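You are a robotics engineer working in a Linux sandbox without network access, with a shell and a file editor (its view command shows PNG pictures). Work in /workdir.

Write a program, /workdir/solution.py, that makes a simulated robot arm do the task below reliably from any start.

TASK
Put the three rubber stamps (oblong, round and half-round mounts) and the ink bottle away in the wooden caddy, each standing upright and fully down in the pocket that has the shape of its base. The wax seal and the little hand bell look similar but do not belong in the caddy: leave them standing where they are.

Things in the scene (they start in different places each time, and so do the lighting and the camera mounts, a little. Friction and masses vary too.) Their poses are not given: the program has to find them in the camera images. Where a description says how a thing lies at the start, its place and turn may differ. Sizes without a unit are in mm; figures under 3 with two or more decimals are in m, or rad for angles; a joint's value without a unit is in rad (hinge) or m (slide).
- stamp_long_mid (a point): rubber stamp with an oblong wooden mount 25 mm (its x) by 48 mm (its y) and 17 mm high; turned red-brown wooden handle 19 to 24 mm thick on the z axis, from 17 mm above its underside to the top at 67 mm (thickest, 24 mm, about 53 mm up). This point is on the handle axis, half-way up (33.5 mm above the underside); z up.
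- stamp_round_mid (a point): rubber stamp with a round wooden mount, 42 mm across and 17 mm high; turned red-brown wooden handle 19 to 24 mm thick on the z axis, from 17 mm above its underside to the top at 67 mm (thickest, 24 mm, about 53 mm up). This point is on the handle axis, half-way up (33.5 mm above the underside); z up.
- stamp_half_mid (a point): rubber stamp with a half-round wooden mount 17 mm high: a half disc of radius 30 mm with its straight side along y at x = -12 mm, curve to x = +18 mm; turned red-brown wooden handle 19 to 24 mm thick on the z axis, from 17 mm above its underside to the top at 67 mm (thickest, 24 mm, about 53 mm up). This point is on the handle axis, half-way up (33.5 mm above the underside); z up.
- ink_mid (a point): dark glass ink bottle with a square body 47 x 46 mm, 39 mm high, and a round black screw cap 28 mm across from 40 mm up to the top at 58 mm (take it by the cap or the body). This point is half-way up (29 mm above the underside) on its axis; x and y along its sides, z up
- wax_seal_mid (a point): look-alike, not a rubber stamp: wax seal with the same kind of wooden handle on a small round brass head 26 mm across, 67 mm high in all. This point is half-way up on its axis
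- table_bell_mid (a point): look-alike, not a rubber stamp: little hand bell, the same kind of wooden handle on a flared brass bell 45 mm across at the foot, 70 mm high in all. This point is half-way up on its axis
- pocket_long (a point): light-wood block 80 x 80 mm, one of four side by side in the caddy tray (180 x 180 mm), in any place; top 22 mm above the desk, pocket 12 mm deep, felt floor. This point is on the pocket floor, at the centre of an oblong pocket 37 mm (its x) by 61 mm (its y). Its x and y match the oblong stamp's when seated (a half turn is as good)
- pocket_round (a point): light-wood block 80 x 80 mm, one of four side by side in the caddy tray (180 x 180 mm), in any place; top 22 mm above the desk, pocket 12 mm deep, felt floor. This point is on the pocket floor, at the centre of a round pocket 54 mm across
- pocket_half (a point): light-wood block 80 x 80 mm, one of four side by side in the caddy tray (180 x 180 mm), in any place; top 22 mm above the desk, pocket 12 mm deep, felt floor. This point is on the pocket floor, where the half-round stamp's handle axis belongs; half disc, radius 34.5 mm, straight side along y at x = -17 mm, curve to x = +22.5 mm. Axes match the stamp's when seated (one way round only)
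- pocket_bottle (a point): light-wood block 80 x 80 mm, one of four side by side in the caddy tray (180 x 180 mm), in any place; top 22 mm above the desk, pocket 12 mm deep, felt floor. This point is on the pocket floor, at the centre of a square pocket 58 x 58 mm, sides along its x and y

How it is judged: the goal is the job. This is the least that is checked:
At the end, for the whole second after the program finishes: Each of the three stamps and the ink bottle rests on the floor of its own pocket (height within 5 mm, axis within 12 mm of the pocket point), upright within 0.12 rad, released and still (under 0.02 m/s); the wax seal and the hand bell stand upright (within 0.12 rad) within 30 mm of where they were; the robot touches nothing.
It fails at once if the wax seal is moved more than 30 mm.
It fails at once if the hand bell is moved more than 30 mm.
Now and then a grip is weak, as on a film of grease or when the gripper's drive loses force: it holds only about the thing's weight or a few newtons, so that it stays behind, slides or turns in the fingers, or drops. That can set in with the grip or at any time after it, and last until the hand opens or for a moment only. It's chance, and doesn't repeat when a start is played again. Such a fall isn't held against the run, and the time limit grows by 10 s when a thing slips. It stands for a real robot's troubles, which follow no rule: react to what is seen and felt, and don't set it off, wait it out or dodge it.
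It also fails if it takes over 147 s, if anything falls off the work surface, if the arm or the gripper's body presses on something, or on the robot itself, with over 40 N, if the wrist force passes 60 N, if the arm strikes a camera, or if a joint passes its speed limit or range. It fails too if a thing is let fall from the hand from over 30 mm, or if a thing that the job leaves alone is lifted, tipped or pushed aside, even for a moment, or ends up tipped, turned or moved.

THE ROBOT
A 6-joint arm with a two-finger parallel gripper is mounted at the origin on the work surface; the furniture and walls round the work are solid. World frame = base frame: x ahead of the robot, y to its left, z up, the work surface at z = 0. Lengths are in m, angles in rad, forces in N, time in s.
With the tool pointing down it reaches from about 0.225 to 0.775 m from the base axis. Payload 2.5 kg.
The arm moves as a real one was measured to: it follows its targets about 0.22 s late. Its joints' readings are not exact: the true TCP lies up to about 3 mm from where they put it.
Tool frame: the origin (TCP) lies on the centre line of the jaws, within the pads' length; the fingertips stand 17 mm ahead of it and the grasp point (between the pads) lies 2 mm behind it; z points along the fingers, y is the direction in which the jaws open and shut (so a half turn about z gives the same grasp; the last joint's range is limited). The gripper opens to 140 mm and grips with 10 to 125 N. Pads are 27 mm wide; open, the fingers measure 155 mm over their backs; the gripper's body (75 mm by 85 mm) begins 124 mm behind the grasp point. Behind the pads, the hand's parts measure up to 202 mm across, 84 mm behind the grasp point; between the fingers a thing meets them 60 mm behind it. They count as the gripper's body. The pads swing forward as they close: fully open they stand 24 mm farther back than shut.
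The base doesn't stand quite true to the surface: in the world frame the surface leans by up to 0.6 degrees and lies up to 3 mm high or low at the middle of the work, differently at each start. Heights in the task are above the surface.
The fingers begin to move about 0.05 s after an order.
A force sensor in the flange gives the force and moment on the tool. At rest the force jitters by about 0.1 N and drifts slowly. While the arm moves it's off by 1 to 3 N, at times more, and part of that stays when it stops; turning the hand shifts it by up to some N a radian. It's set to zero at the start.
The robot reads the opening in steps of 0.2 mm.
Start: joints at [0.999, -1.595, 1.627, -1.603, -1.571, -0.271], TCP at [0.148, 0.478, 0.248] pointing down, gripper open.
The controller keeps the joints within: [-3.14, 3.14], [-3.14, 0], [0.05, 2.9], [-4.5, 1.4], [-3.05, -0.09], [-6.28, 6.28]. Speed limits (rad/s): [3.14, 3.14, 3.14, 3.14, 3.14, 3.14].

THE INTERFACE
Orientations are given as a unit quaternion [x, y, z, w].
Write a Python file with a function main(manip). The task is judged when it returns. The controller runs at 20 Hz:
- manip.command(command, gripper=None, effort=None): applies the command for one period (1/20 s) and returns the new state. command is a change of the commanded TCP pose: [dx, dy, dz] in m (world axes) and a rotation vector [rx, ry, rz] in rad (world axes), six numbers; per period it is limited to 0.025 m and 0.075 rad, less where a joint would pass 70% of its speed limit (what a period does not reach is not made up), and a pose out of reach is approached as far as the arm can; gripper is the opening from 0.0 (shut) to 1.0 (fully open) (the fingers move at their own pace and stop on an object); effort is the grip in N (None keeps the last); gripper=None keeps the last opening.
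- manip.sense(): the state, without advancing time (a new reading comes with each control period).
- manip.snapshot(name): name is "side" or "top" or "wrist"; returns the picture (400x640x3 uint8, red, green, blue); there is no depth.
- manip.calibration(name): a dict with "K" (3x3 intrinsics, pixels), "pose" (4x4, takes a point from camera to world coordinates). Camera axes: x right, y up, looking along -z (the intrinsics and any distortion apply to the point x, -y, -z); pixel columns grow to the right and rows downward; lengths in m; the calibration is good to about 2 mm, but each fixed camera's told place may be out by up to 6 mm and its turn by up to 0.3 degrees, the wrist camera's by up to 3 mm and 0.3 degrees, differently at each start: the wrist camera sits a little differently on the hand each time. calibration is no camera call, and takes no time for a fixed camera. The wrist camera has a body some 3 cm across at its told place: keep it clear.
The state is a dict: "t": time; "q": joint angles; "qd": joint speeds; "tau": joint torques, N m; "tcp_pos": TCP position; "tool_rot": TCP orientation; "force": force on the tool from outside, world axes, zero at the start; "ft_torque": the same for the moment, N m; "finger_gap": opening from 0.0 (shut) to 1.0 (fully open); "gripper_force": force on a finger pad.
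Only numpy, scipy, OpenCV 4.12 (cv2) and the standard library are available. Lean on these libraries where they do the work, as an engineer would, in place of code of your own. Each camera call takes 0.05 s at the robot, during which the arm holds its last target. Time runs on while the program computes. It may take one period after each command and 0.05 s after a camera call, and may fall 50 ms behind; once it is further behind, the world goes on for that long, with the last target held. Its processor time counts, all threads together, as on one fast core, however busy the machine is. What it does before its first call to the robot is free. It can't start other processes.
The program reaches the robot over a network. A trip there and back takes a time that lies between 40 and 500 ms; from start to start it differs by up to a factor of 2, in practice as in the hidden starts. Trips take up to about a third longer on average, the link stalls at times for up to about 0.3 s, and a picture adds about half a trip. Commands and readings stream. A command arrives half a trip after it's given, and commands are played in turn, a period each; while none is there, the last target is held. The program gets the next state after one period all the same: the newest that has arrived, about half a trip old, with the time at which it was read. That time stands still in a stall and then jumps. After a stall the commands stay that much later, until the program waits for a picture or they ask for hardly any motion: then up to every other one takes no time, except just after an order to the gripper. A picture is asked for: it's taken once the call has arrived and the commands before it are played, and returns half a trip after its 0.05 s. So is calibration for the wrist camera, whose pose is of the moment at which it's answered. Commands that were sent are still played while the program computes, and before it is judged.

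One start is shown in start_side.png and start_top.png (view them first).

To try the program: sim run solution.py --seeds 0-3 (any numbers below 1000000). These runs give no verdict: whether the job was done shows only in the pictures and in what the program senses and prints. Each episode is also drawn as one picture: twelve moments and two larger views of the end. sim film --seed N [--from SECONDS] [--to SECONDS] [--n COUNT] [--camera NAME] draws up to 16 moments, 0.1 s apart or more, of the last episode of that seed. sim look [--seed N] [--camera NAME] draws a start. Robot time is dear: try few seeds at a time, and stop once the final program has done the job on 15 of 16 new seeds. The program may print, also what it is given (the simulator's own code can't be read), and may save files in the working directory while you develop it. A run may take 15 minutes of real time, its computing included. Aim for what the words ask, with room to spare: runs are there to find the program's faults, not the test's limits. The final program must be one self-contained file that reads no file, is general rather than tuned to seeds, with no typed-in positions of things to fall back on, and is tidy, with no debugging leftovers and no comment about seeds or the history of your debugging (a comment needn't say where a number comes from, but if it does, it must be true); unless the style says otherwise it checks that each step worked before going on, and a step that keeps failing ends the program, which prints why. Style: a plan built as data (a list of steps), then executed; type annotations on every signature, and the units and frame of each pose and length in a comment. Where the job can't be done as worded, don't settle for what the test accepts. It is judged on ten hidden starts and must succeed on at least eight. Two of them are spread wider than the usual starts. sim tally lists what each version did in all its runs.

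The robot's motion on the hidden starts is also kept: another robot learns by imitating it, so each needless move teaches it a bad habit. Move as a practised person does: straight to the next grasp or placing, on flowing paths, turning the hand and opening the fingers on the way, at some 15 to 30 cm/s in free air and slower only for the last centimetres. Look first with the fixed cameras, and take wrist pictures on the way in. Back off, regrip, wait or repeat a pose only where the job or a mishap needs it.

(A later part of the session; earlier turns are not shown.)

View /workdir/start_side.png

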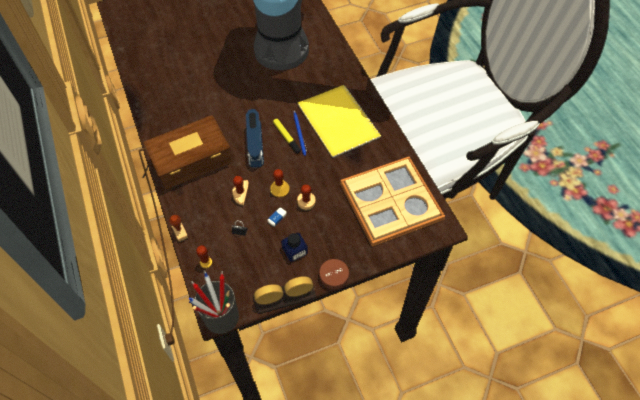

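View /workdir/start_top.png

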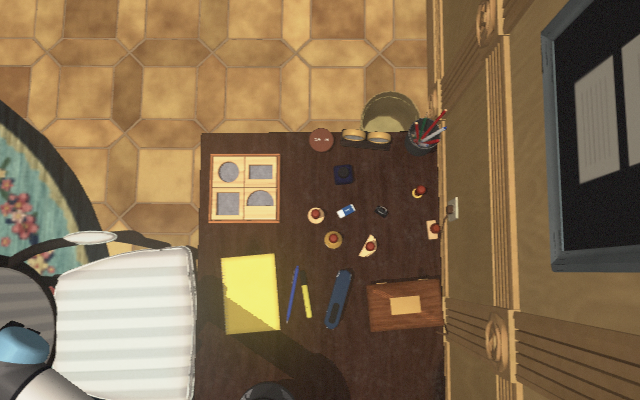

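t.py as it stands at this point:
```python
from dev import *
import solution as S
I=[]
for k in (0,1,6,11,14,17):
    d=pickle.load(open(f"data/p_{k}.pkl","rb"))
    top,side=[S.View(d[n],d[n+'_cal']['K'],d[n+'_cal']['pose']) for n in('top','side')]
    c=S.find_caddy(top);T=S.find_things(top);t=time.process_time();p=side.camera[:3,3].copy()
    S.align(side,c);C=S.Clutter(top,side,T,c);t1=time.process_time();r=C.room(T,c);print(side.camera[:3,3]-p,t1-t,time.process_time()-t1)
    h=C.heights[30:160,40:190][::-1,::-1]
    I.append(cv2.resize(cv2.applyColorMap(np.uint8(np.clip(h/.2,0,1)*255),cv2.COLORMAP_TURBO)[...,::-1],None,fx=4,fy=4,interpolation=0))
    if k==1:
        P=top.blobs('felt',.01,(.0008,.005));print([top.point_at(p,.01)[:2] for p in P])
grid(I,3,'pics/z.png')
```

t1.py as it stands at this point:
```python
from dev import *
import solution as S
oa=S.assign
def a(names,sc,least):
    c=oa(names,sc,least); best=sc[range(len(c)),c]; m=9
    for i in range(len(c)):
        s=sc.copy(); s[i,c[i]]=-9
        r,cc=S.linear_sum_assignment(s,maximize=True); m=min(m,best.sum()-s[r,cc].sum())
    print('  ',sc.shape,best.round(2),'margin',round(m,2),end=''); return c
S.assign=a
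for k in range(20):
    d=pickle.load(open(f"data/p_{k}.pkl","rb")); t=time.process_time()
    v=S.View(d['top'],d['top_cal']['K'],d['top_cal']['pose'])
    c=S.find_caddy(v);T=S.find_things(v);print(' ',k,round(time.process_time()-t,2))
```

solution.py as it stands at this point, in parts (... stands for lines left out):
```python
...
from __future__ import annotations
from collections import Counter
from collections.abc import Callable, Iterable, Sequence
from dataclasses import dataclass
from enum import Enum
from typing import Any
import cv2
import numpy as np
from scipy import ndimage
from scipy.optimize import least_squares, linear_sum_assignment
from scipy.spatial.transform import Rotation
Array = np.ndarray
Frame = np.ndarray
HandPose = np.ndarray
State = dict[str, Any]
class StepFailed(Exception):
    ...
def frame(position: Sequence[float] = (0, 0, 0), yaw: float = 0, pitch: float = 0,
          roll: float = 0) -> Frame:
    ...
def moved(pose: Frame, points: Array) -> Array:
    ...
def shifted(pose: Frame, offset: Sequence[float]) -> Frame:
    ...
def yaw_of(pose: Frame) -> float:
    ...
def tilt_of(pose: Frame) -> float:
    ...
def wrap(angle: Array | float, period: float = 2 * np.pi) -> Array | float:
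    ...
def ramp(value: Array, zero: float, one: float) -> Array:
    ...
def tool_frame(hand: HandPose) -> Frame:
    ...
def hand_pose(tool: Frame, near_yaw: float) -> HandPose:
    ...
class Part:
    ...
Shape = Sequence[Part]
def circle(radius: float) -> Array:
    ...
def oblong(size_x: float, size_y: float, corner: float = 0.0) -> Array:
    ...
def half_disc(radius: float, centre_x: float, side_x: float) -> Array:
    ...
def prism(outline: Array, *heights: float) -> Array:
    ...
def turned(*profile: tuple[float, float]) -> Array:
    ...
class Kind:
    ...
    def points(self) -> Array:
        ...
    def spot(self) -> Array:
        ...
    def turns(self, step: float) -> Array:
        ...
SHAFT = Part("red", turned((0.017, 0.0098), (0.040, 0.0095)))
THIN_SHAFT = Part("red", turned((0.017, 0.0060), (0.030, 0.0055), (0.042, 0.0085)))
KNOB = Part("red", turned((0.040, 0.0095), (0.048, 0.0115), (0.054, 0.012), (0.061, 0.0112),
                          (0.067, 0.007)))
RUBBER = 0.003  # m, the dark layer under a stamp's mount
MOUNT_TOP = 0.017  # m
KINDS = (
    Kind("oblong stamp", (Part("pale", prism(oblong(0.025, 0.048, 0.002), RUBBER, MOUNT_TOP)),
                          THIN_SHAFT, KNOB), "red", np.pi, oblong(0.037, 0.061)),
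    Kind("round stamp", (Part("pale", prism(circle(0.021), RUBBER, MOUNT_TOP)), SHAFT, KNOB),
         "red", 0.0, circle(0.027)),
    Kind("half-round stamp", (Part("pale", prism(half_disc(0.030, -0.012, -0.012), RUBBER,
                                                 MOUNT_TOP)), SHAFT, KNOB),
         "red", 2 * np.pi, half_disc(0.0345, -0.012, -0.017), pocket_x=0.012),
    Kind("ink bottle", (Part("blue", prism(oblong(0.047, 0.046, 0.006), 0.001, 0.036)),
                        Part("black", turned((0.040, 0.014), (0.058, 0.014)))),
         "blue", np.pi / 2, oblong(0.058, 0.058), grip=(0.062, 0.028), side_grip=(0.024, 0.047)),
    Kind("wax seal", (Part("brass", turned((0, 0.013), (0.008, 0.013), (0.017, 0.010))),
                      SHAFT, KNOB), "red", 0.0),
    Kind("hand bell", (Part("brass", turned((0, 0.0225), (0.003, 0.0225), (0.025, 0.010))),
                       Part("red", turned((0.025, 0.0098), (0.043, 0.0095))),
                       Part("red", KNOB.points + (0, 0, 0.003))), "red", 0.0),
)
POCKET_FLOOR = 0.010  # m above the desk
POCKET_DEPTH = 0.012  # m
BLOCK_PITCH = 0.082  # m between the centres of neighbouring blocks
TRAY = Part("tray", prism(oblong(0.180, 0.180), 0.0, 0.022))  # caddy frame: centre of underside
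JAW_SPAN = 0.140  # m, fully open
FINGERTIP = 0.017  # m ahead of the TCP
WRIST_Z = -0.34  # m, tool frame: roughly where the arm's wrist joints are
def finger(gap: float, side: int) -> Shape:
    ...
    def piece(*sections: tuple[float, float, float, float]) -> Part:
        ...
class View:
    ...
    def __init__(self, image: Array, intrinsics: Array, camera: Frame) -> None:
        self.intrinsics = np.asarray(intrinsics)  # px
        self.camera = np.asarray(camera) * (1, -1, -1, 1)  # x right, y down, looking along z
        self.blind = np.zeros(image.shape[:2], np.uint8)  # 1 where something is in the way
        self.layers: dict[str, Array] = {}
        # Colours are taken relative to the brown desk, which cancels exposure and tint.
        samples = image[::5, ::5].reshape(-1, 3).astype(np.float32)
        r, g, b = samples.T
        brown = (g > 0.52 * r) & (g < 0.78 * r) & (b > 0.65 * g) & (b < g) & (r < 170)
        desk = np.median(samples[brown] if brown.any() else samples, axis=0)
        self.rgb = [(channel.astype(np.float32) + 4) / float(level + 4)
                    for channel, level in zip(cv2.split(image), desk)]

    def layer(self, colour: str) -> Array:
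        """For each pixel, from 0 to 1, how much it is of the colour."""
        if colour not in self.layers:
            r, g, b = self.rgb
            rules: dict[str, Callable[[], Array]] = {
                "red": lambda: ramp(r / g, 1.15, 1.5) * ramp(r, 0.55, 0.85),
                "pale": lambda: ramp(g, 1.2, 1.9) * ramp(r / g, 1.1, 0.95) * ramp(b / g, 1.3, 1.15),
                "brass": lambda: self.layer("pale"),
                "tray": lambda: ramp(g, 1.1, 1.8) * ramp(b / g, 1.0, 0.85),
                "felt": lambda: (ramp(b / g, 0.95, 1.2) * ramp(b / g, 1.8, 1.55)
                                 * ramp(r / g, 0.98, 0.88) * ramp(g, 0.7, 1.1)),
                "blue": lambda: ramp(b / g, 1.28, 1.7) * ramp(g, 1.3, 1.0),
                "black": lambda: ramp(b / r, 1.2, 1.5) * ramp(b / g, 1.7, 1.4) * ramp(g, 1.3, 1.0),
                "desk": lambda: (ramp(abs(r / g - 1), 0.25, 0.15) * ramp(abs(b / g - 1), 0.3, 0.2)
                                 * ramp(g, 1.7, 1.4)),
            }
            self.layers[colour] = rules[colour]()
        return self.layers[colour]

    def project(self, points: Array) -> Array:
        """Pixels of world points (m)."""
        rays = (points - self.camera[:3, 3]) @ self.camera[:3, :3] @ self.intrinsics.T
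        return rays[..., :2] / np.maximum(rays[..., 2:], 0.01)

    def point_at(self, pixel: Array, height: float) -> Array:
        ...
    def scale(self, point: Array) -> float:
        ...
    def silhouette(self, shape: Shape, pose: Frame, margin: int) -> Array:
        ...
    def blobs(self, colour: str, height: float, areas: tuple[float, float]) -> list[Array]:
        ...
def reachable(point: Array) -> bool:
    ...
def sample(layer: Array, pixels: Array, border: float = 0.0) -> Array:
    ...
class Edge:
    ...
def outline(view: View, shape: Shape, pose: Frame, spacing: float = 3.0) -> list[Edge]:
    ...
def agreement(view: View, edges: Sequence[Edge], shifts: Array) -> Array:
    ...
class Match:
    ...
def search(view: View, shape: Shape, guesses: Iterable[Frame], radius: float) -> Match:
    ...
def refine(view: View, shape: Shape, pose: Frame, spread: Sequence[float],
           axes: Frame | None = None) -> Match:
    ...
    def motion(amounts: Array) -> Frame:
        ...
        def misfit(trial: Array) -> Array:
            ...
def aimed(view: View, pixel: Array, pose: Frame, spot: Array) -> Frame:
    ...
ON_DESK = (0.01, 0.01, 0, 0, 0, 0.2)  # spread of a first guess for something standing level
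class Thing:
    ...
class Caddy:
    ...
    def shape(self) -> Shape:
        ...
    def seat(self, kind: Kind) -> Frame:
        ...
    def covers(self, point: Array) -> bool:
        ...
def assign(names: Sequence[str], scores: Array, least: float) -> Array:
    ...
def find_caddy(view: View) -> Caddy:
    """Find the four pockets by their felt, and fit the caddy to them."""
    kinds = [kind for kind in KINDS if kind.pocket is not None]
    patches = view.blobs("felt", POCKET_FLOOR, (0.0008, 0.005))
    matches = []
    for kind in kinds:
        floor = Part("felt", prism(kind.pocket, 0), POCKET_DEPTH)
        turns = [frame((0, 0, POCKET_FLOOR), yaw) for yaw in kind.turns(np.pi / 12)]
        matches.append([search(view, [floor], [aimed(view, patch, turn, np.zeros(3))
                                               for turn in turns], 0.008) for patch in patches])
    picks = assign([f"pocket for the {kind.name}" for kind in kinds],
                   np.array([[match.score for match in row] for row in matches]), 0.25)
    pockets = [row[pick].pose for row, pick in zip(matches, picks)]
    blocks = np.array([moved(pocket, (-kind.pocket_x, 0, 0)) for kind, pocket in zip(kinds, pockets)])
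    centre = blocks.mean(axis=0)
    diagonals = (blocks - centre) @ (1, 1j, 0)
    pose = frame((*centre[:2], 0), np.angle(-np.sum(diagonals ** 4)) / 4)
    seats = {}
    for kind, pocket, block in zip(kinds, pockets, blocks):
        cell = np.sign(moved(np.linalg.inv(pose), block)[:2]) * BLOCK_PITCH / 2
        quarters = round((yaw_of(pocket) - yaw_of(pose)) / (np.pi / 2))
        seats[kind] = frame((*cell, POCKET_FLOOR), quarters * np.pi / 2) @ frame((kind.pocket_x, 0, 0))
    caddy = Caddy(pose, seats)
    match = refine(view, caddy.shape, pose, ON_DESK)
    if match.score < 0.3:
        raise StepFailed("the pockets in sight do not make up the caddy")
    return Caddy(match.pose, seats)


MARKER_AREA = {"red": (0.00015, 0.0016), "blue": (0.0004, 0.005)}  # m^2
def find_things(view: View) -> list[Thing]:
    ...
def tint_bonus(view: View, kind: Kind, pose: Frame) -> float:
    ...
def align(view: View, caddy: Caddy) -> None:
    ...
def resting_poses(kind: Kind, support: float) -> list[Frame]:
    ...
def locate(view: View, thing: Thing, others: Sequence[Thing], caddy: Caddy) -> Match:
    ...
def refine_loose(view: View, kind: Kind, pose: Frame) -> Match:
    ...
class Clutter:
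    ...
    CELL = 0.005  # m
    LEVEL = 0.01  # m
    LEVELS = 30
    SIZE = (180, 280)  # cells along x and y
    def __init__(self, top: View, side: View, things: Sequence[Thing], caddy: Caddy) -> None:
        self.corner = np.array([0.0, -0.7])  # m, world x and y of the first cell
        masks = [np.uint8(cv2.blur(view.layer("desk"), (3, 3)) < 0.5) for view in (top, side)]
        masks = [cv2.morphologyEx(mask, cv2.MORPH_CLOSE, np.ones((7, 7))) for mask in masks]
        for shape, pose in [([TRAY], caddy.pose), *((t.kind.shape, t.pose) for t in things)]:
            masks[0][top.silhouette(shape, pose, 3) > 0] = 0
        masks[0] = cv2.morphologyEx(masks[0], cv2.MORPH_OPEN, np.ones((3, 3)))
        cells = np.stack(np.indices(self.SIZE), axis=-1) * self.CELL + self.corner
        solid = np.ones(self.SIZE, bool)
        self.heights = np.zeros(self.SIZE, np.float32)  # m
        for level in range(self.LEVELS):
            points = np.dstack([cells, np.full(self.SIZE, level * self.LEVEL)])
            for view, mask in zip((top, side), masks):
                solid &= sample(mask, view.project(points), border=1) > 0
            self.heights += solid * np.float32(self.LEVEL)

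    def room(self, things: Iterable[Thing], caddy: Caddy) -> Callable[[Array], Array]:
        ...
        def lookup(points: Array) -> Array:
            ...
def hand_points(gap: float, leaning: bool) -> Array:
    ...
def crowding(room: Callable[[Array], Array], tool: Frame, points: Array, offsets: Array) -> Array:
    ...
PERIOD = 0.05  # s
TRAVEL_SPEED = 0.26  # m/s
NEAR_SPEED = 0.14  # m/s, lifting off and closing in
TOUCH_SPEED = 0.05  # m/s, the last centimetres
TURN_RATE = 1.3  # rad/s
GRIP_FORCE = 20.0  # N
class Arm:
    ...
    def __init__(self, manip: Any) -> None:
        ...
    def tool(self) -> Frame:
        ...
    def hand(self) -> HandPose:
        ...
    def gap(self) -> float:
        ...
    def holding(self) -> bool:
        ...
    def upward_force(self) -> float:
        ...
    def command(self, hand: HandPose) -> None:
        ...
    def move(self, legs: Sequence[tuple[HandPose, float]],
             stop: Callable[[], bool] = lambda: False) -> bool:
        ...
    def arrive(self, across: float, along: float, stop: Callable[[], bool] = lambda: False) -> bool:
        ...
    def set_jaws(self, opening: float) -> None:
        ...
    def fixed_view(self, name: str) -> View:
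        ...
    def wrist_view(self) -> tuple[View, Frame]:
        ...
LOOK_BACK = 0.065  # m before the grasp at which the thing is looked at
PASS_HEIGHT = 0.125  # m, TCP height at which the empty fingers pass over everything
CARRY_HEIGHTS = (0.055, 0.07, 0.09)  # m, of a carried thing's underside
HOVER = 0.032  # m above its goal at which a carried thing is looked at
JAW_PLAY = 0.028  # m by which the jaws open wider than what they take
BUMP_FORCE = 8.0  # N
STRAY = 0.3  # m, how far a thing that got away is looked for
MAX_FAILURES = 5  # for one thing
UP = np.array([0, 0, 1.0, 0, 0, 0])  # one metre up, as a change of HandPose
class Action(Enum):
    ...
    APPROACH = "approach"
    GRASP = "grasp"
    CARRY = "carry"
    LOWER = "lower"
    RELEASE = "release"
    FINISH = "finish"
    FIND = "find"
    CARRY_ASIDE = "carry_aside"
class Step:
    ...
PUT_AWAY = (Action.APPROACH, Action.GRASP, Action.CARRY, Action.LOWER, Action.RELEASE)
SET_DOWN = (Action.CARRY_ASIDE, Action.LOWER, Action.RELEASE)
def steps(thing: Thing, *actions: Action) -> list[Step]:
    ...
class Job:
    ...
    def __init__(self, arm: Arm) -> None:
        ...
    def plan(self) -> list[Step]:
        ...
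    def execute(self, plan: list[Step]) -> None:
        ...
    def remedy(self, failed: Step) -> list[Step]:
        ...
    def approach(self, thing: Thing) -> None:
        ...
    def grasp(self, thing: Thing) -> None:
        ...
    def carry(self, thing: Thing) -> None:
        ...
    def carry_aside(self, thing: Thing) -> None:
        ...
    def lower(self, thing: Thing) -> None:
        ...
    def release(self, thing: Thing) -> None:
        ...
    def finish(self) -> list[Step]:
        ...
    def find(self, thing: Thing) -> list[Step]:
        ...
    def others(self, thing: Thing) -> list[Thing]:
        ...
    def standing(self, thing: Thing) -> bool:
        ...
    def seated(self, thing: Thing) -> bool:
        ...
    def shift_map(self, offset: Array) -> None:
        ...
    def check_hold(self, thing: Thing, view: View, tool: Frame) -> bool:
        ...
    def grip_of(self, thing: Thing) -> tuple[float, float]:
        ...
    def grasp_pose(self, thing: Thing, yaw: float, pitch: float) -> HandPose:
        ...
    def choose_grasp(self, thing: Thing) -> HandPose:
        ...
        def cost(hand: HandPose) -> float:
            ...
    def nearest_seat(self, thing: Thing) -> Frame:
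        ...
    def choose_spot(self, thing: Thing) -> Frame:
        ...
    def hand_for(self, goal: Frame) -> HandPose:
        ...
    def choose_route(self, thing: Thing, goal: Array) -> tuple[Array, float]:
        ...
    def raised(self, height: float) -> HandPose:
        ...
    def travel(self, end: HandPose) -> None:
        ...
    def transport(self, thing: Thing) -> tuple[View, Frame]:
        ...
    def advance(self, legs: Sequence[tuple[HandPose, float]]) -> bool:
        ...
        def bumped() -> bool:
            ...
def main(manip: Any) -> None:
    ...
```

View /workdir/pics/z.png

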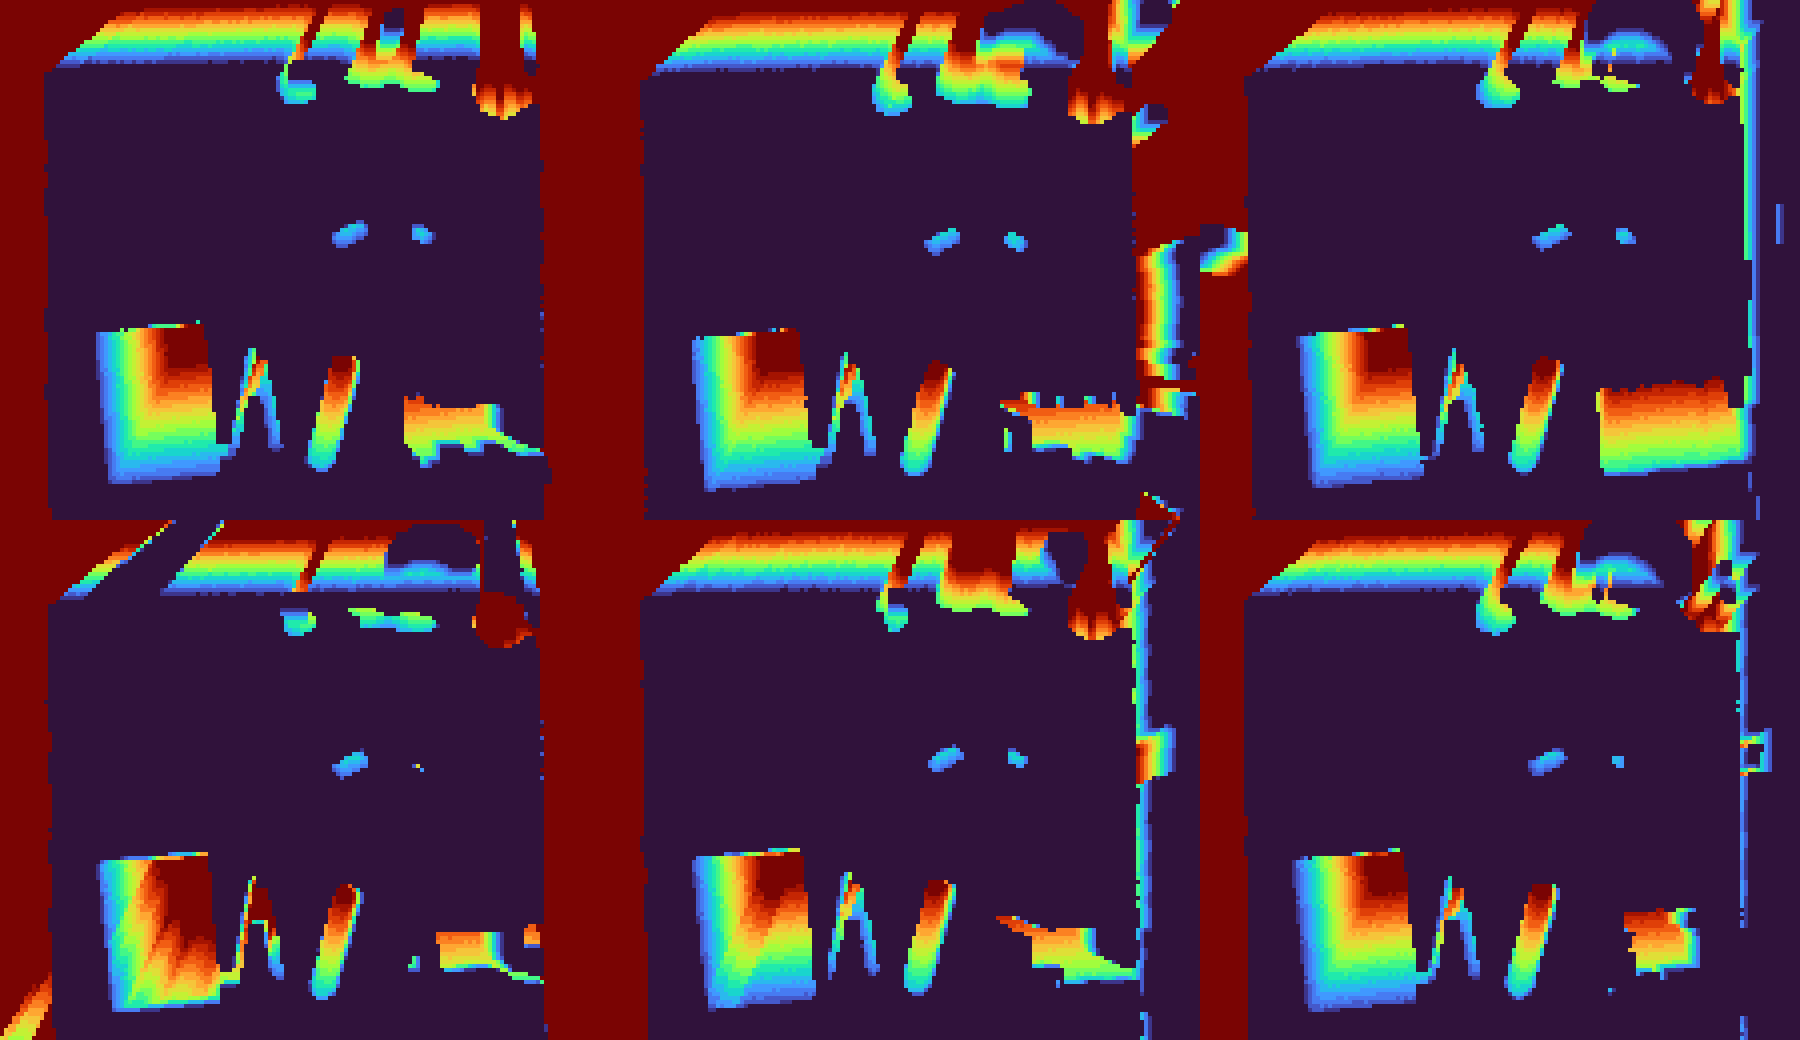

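```bash
cd /workdir; python3 - <<'E'
s=open('solution.py').read()
a=s.index('                "desk": lambda');b=s.index("            }\n            self.layers")
s=s[:a]+s[b:]
s=s.replace('''    def project(self''','''    def bare_desk(self) -> Array:
        """Mask of the pixels that show nothing but desk, lit or in shadow."""
        r, g, b = (cv2.blur(channel, (3, 3)) for channel in self.rgb)
        return (0.85 < r / g) & (r / g < 1.13) & (0.9 < b / g) & (b / g < 1.2) & (g < 1.3)

    def project(self''')
s=s.replace('''        masks = [np.uint8(cv2.blur(view.layer("desk"), (3, 3)) < 0.5) for view in (top, side)]
        masks = [cv2.morphologyEx(mask, cv2.MORPH_CLOSE, np.ones((7, 7))) for mask in masks]
''','''        masks = [cv2.morphologyEx(cv2.medianBlur(np.uint8(~view.bare_desk()), 3), cv2.MORPH_CLOSE,
                                  np.ones((7, 7))) for view in (top, side)]
''')
s=s.replace('''    picks = assign([f"pocket for the {kind.name}" for kind in kinds],
                   np.array([[match.score for match in row] for row in matches]), 0.25)
''','''    scores = np.array([[match.score for match in row] for row in matches])
    places = np.array([view.point_at(patch, POCKET_FLOOR) for patch in patches])
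    groups = [scores * (np.linalg.norm(places - place, axis=1) < 1.7 * BLOCK_PITCH) for place in places]
    together = max(groups, key=lambda group: group.max(axis=1).sum(), default=scores)
    picks = assign([f"pocket for the {kind.name}" for kind in kinds], together, 0.25)
''')
open('solution.py','w').write(s)
E
python3 t.py; python3 t1.py | cut -c1-50
```

View /workdir/pics/z.png

```text
[ 0.0097 -0.004   0.    ] 0.09254266500000008 0.009259864000000118
[-0.0056  0.0097  0.    ] 0.08425355200000006 0.008178564000000055
[array([ 0.6786, -0.3791]), array([0.5917, 0.0119]), array([0.5854, 0.095 ]), array([ 0.5117, -0.0062]), array([0.4934, 0.0743]), array([ 0.4963, -0.1829]), array([0.3656, 0.3226]), array([ 0.28 , -0.165]), array([0.0726, 0.2934])]
[-0.0033 -0.0087  0.    ] 0.08617084299999966 0.010204494000000341
[-0.0137  0.0008  0.    ] 0.08097387100000031 0.0052224719999998115
[-0.0055  0.0118  0.    ] 0.08359561199999987 0.009034433000000064
[-0.0001  0.0078  0.    ] 0.07526354899999976 0.005474991999999901
   (4, 10) [0.84 0.85 0.88 0.86] margin 0.54   (5,
   (4, 9) [0.63 0.7  0.7  0.63] margin 0.43   (5, 
   (4, 9) [0.94 0.96 0.96 0.89] margin 0.62   (5, 
   (4, 12) [0.72 0.74 0.72 0.68] margin 0.45   (5,
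   (4, 11) [0.95 0.99 0.94 0.96] margin 0.58   (5,
   (4, 9) [0.79 0.96 0.82 0.79] margin 0.45   (5, 
   (4, 7) [0.75 0.84 0.79 0.74] margin 0.54   (5, 
   (4, 6) [0.76 0.98 0.82 0.73] margin 0.43   (5, 
   (4, 7) [0.75 0.93 0.86 0.75] margin 0.45   (5, 
   (4, 6) [0.71 0.85 0.75 0.67] margin 0.4   (5, 7
   (4, 6) [0.88 0.99 0.91 0.88] margin 0.6   (5, 9
   (4, 8) [0.85 0.89 0.88 0.86] margin 0.51   (5, 
   (4, 7) [0.86 0.95 0.84 0.8 ] margin 0.45   (5, 
   (4, 6) [0.79 0.97 0.86 0.75] margin 0.47   (5, 
   (4, 11) [0.82 0.94 0.91 0.85] margin 0.5   (5, 
   (4, 8) [0.93 0.98 0.93 0.96] margin 0.52   (5, 
   (4, 6) [0.89 0.91 0.82 0.86] margin 0.48   (5, 
   (4, 6) [0.9  0.96 0.94 0.87] margin 0.58   (5, 
   (4, 12) [0.91 0.95 0.94 0.88] margin 0.56   (5,
   (4, 6) [0.94 0.99 0.95 0.93] margin 0.57   (5,
```

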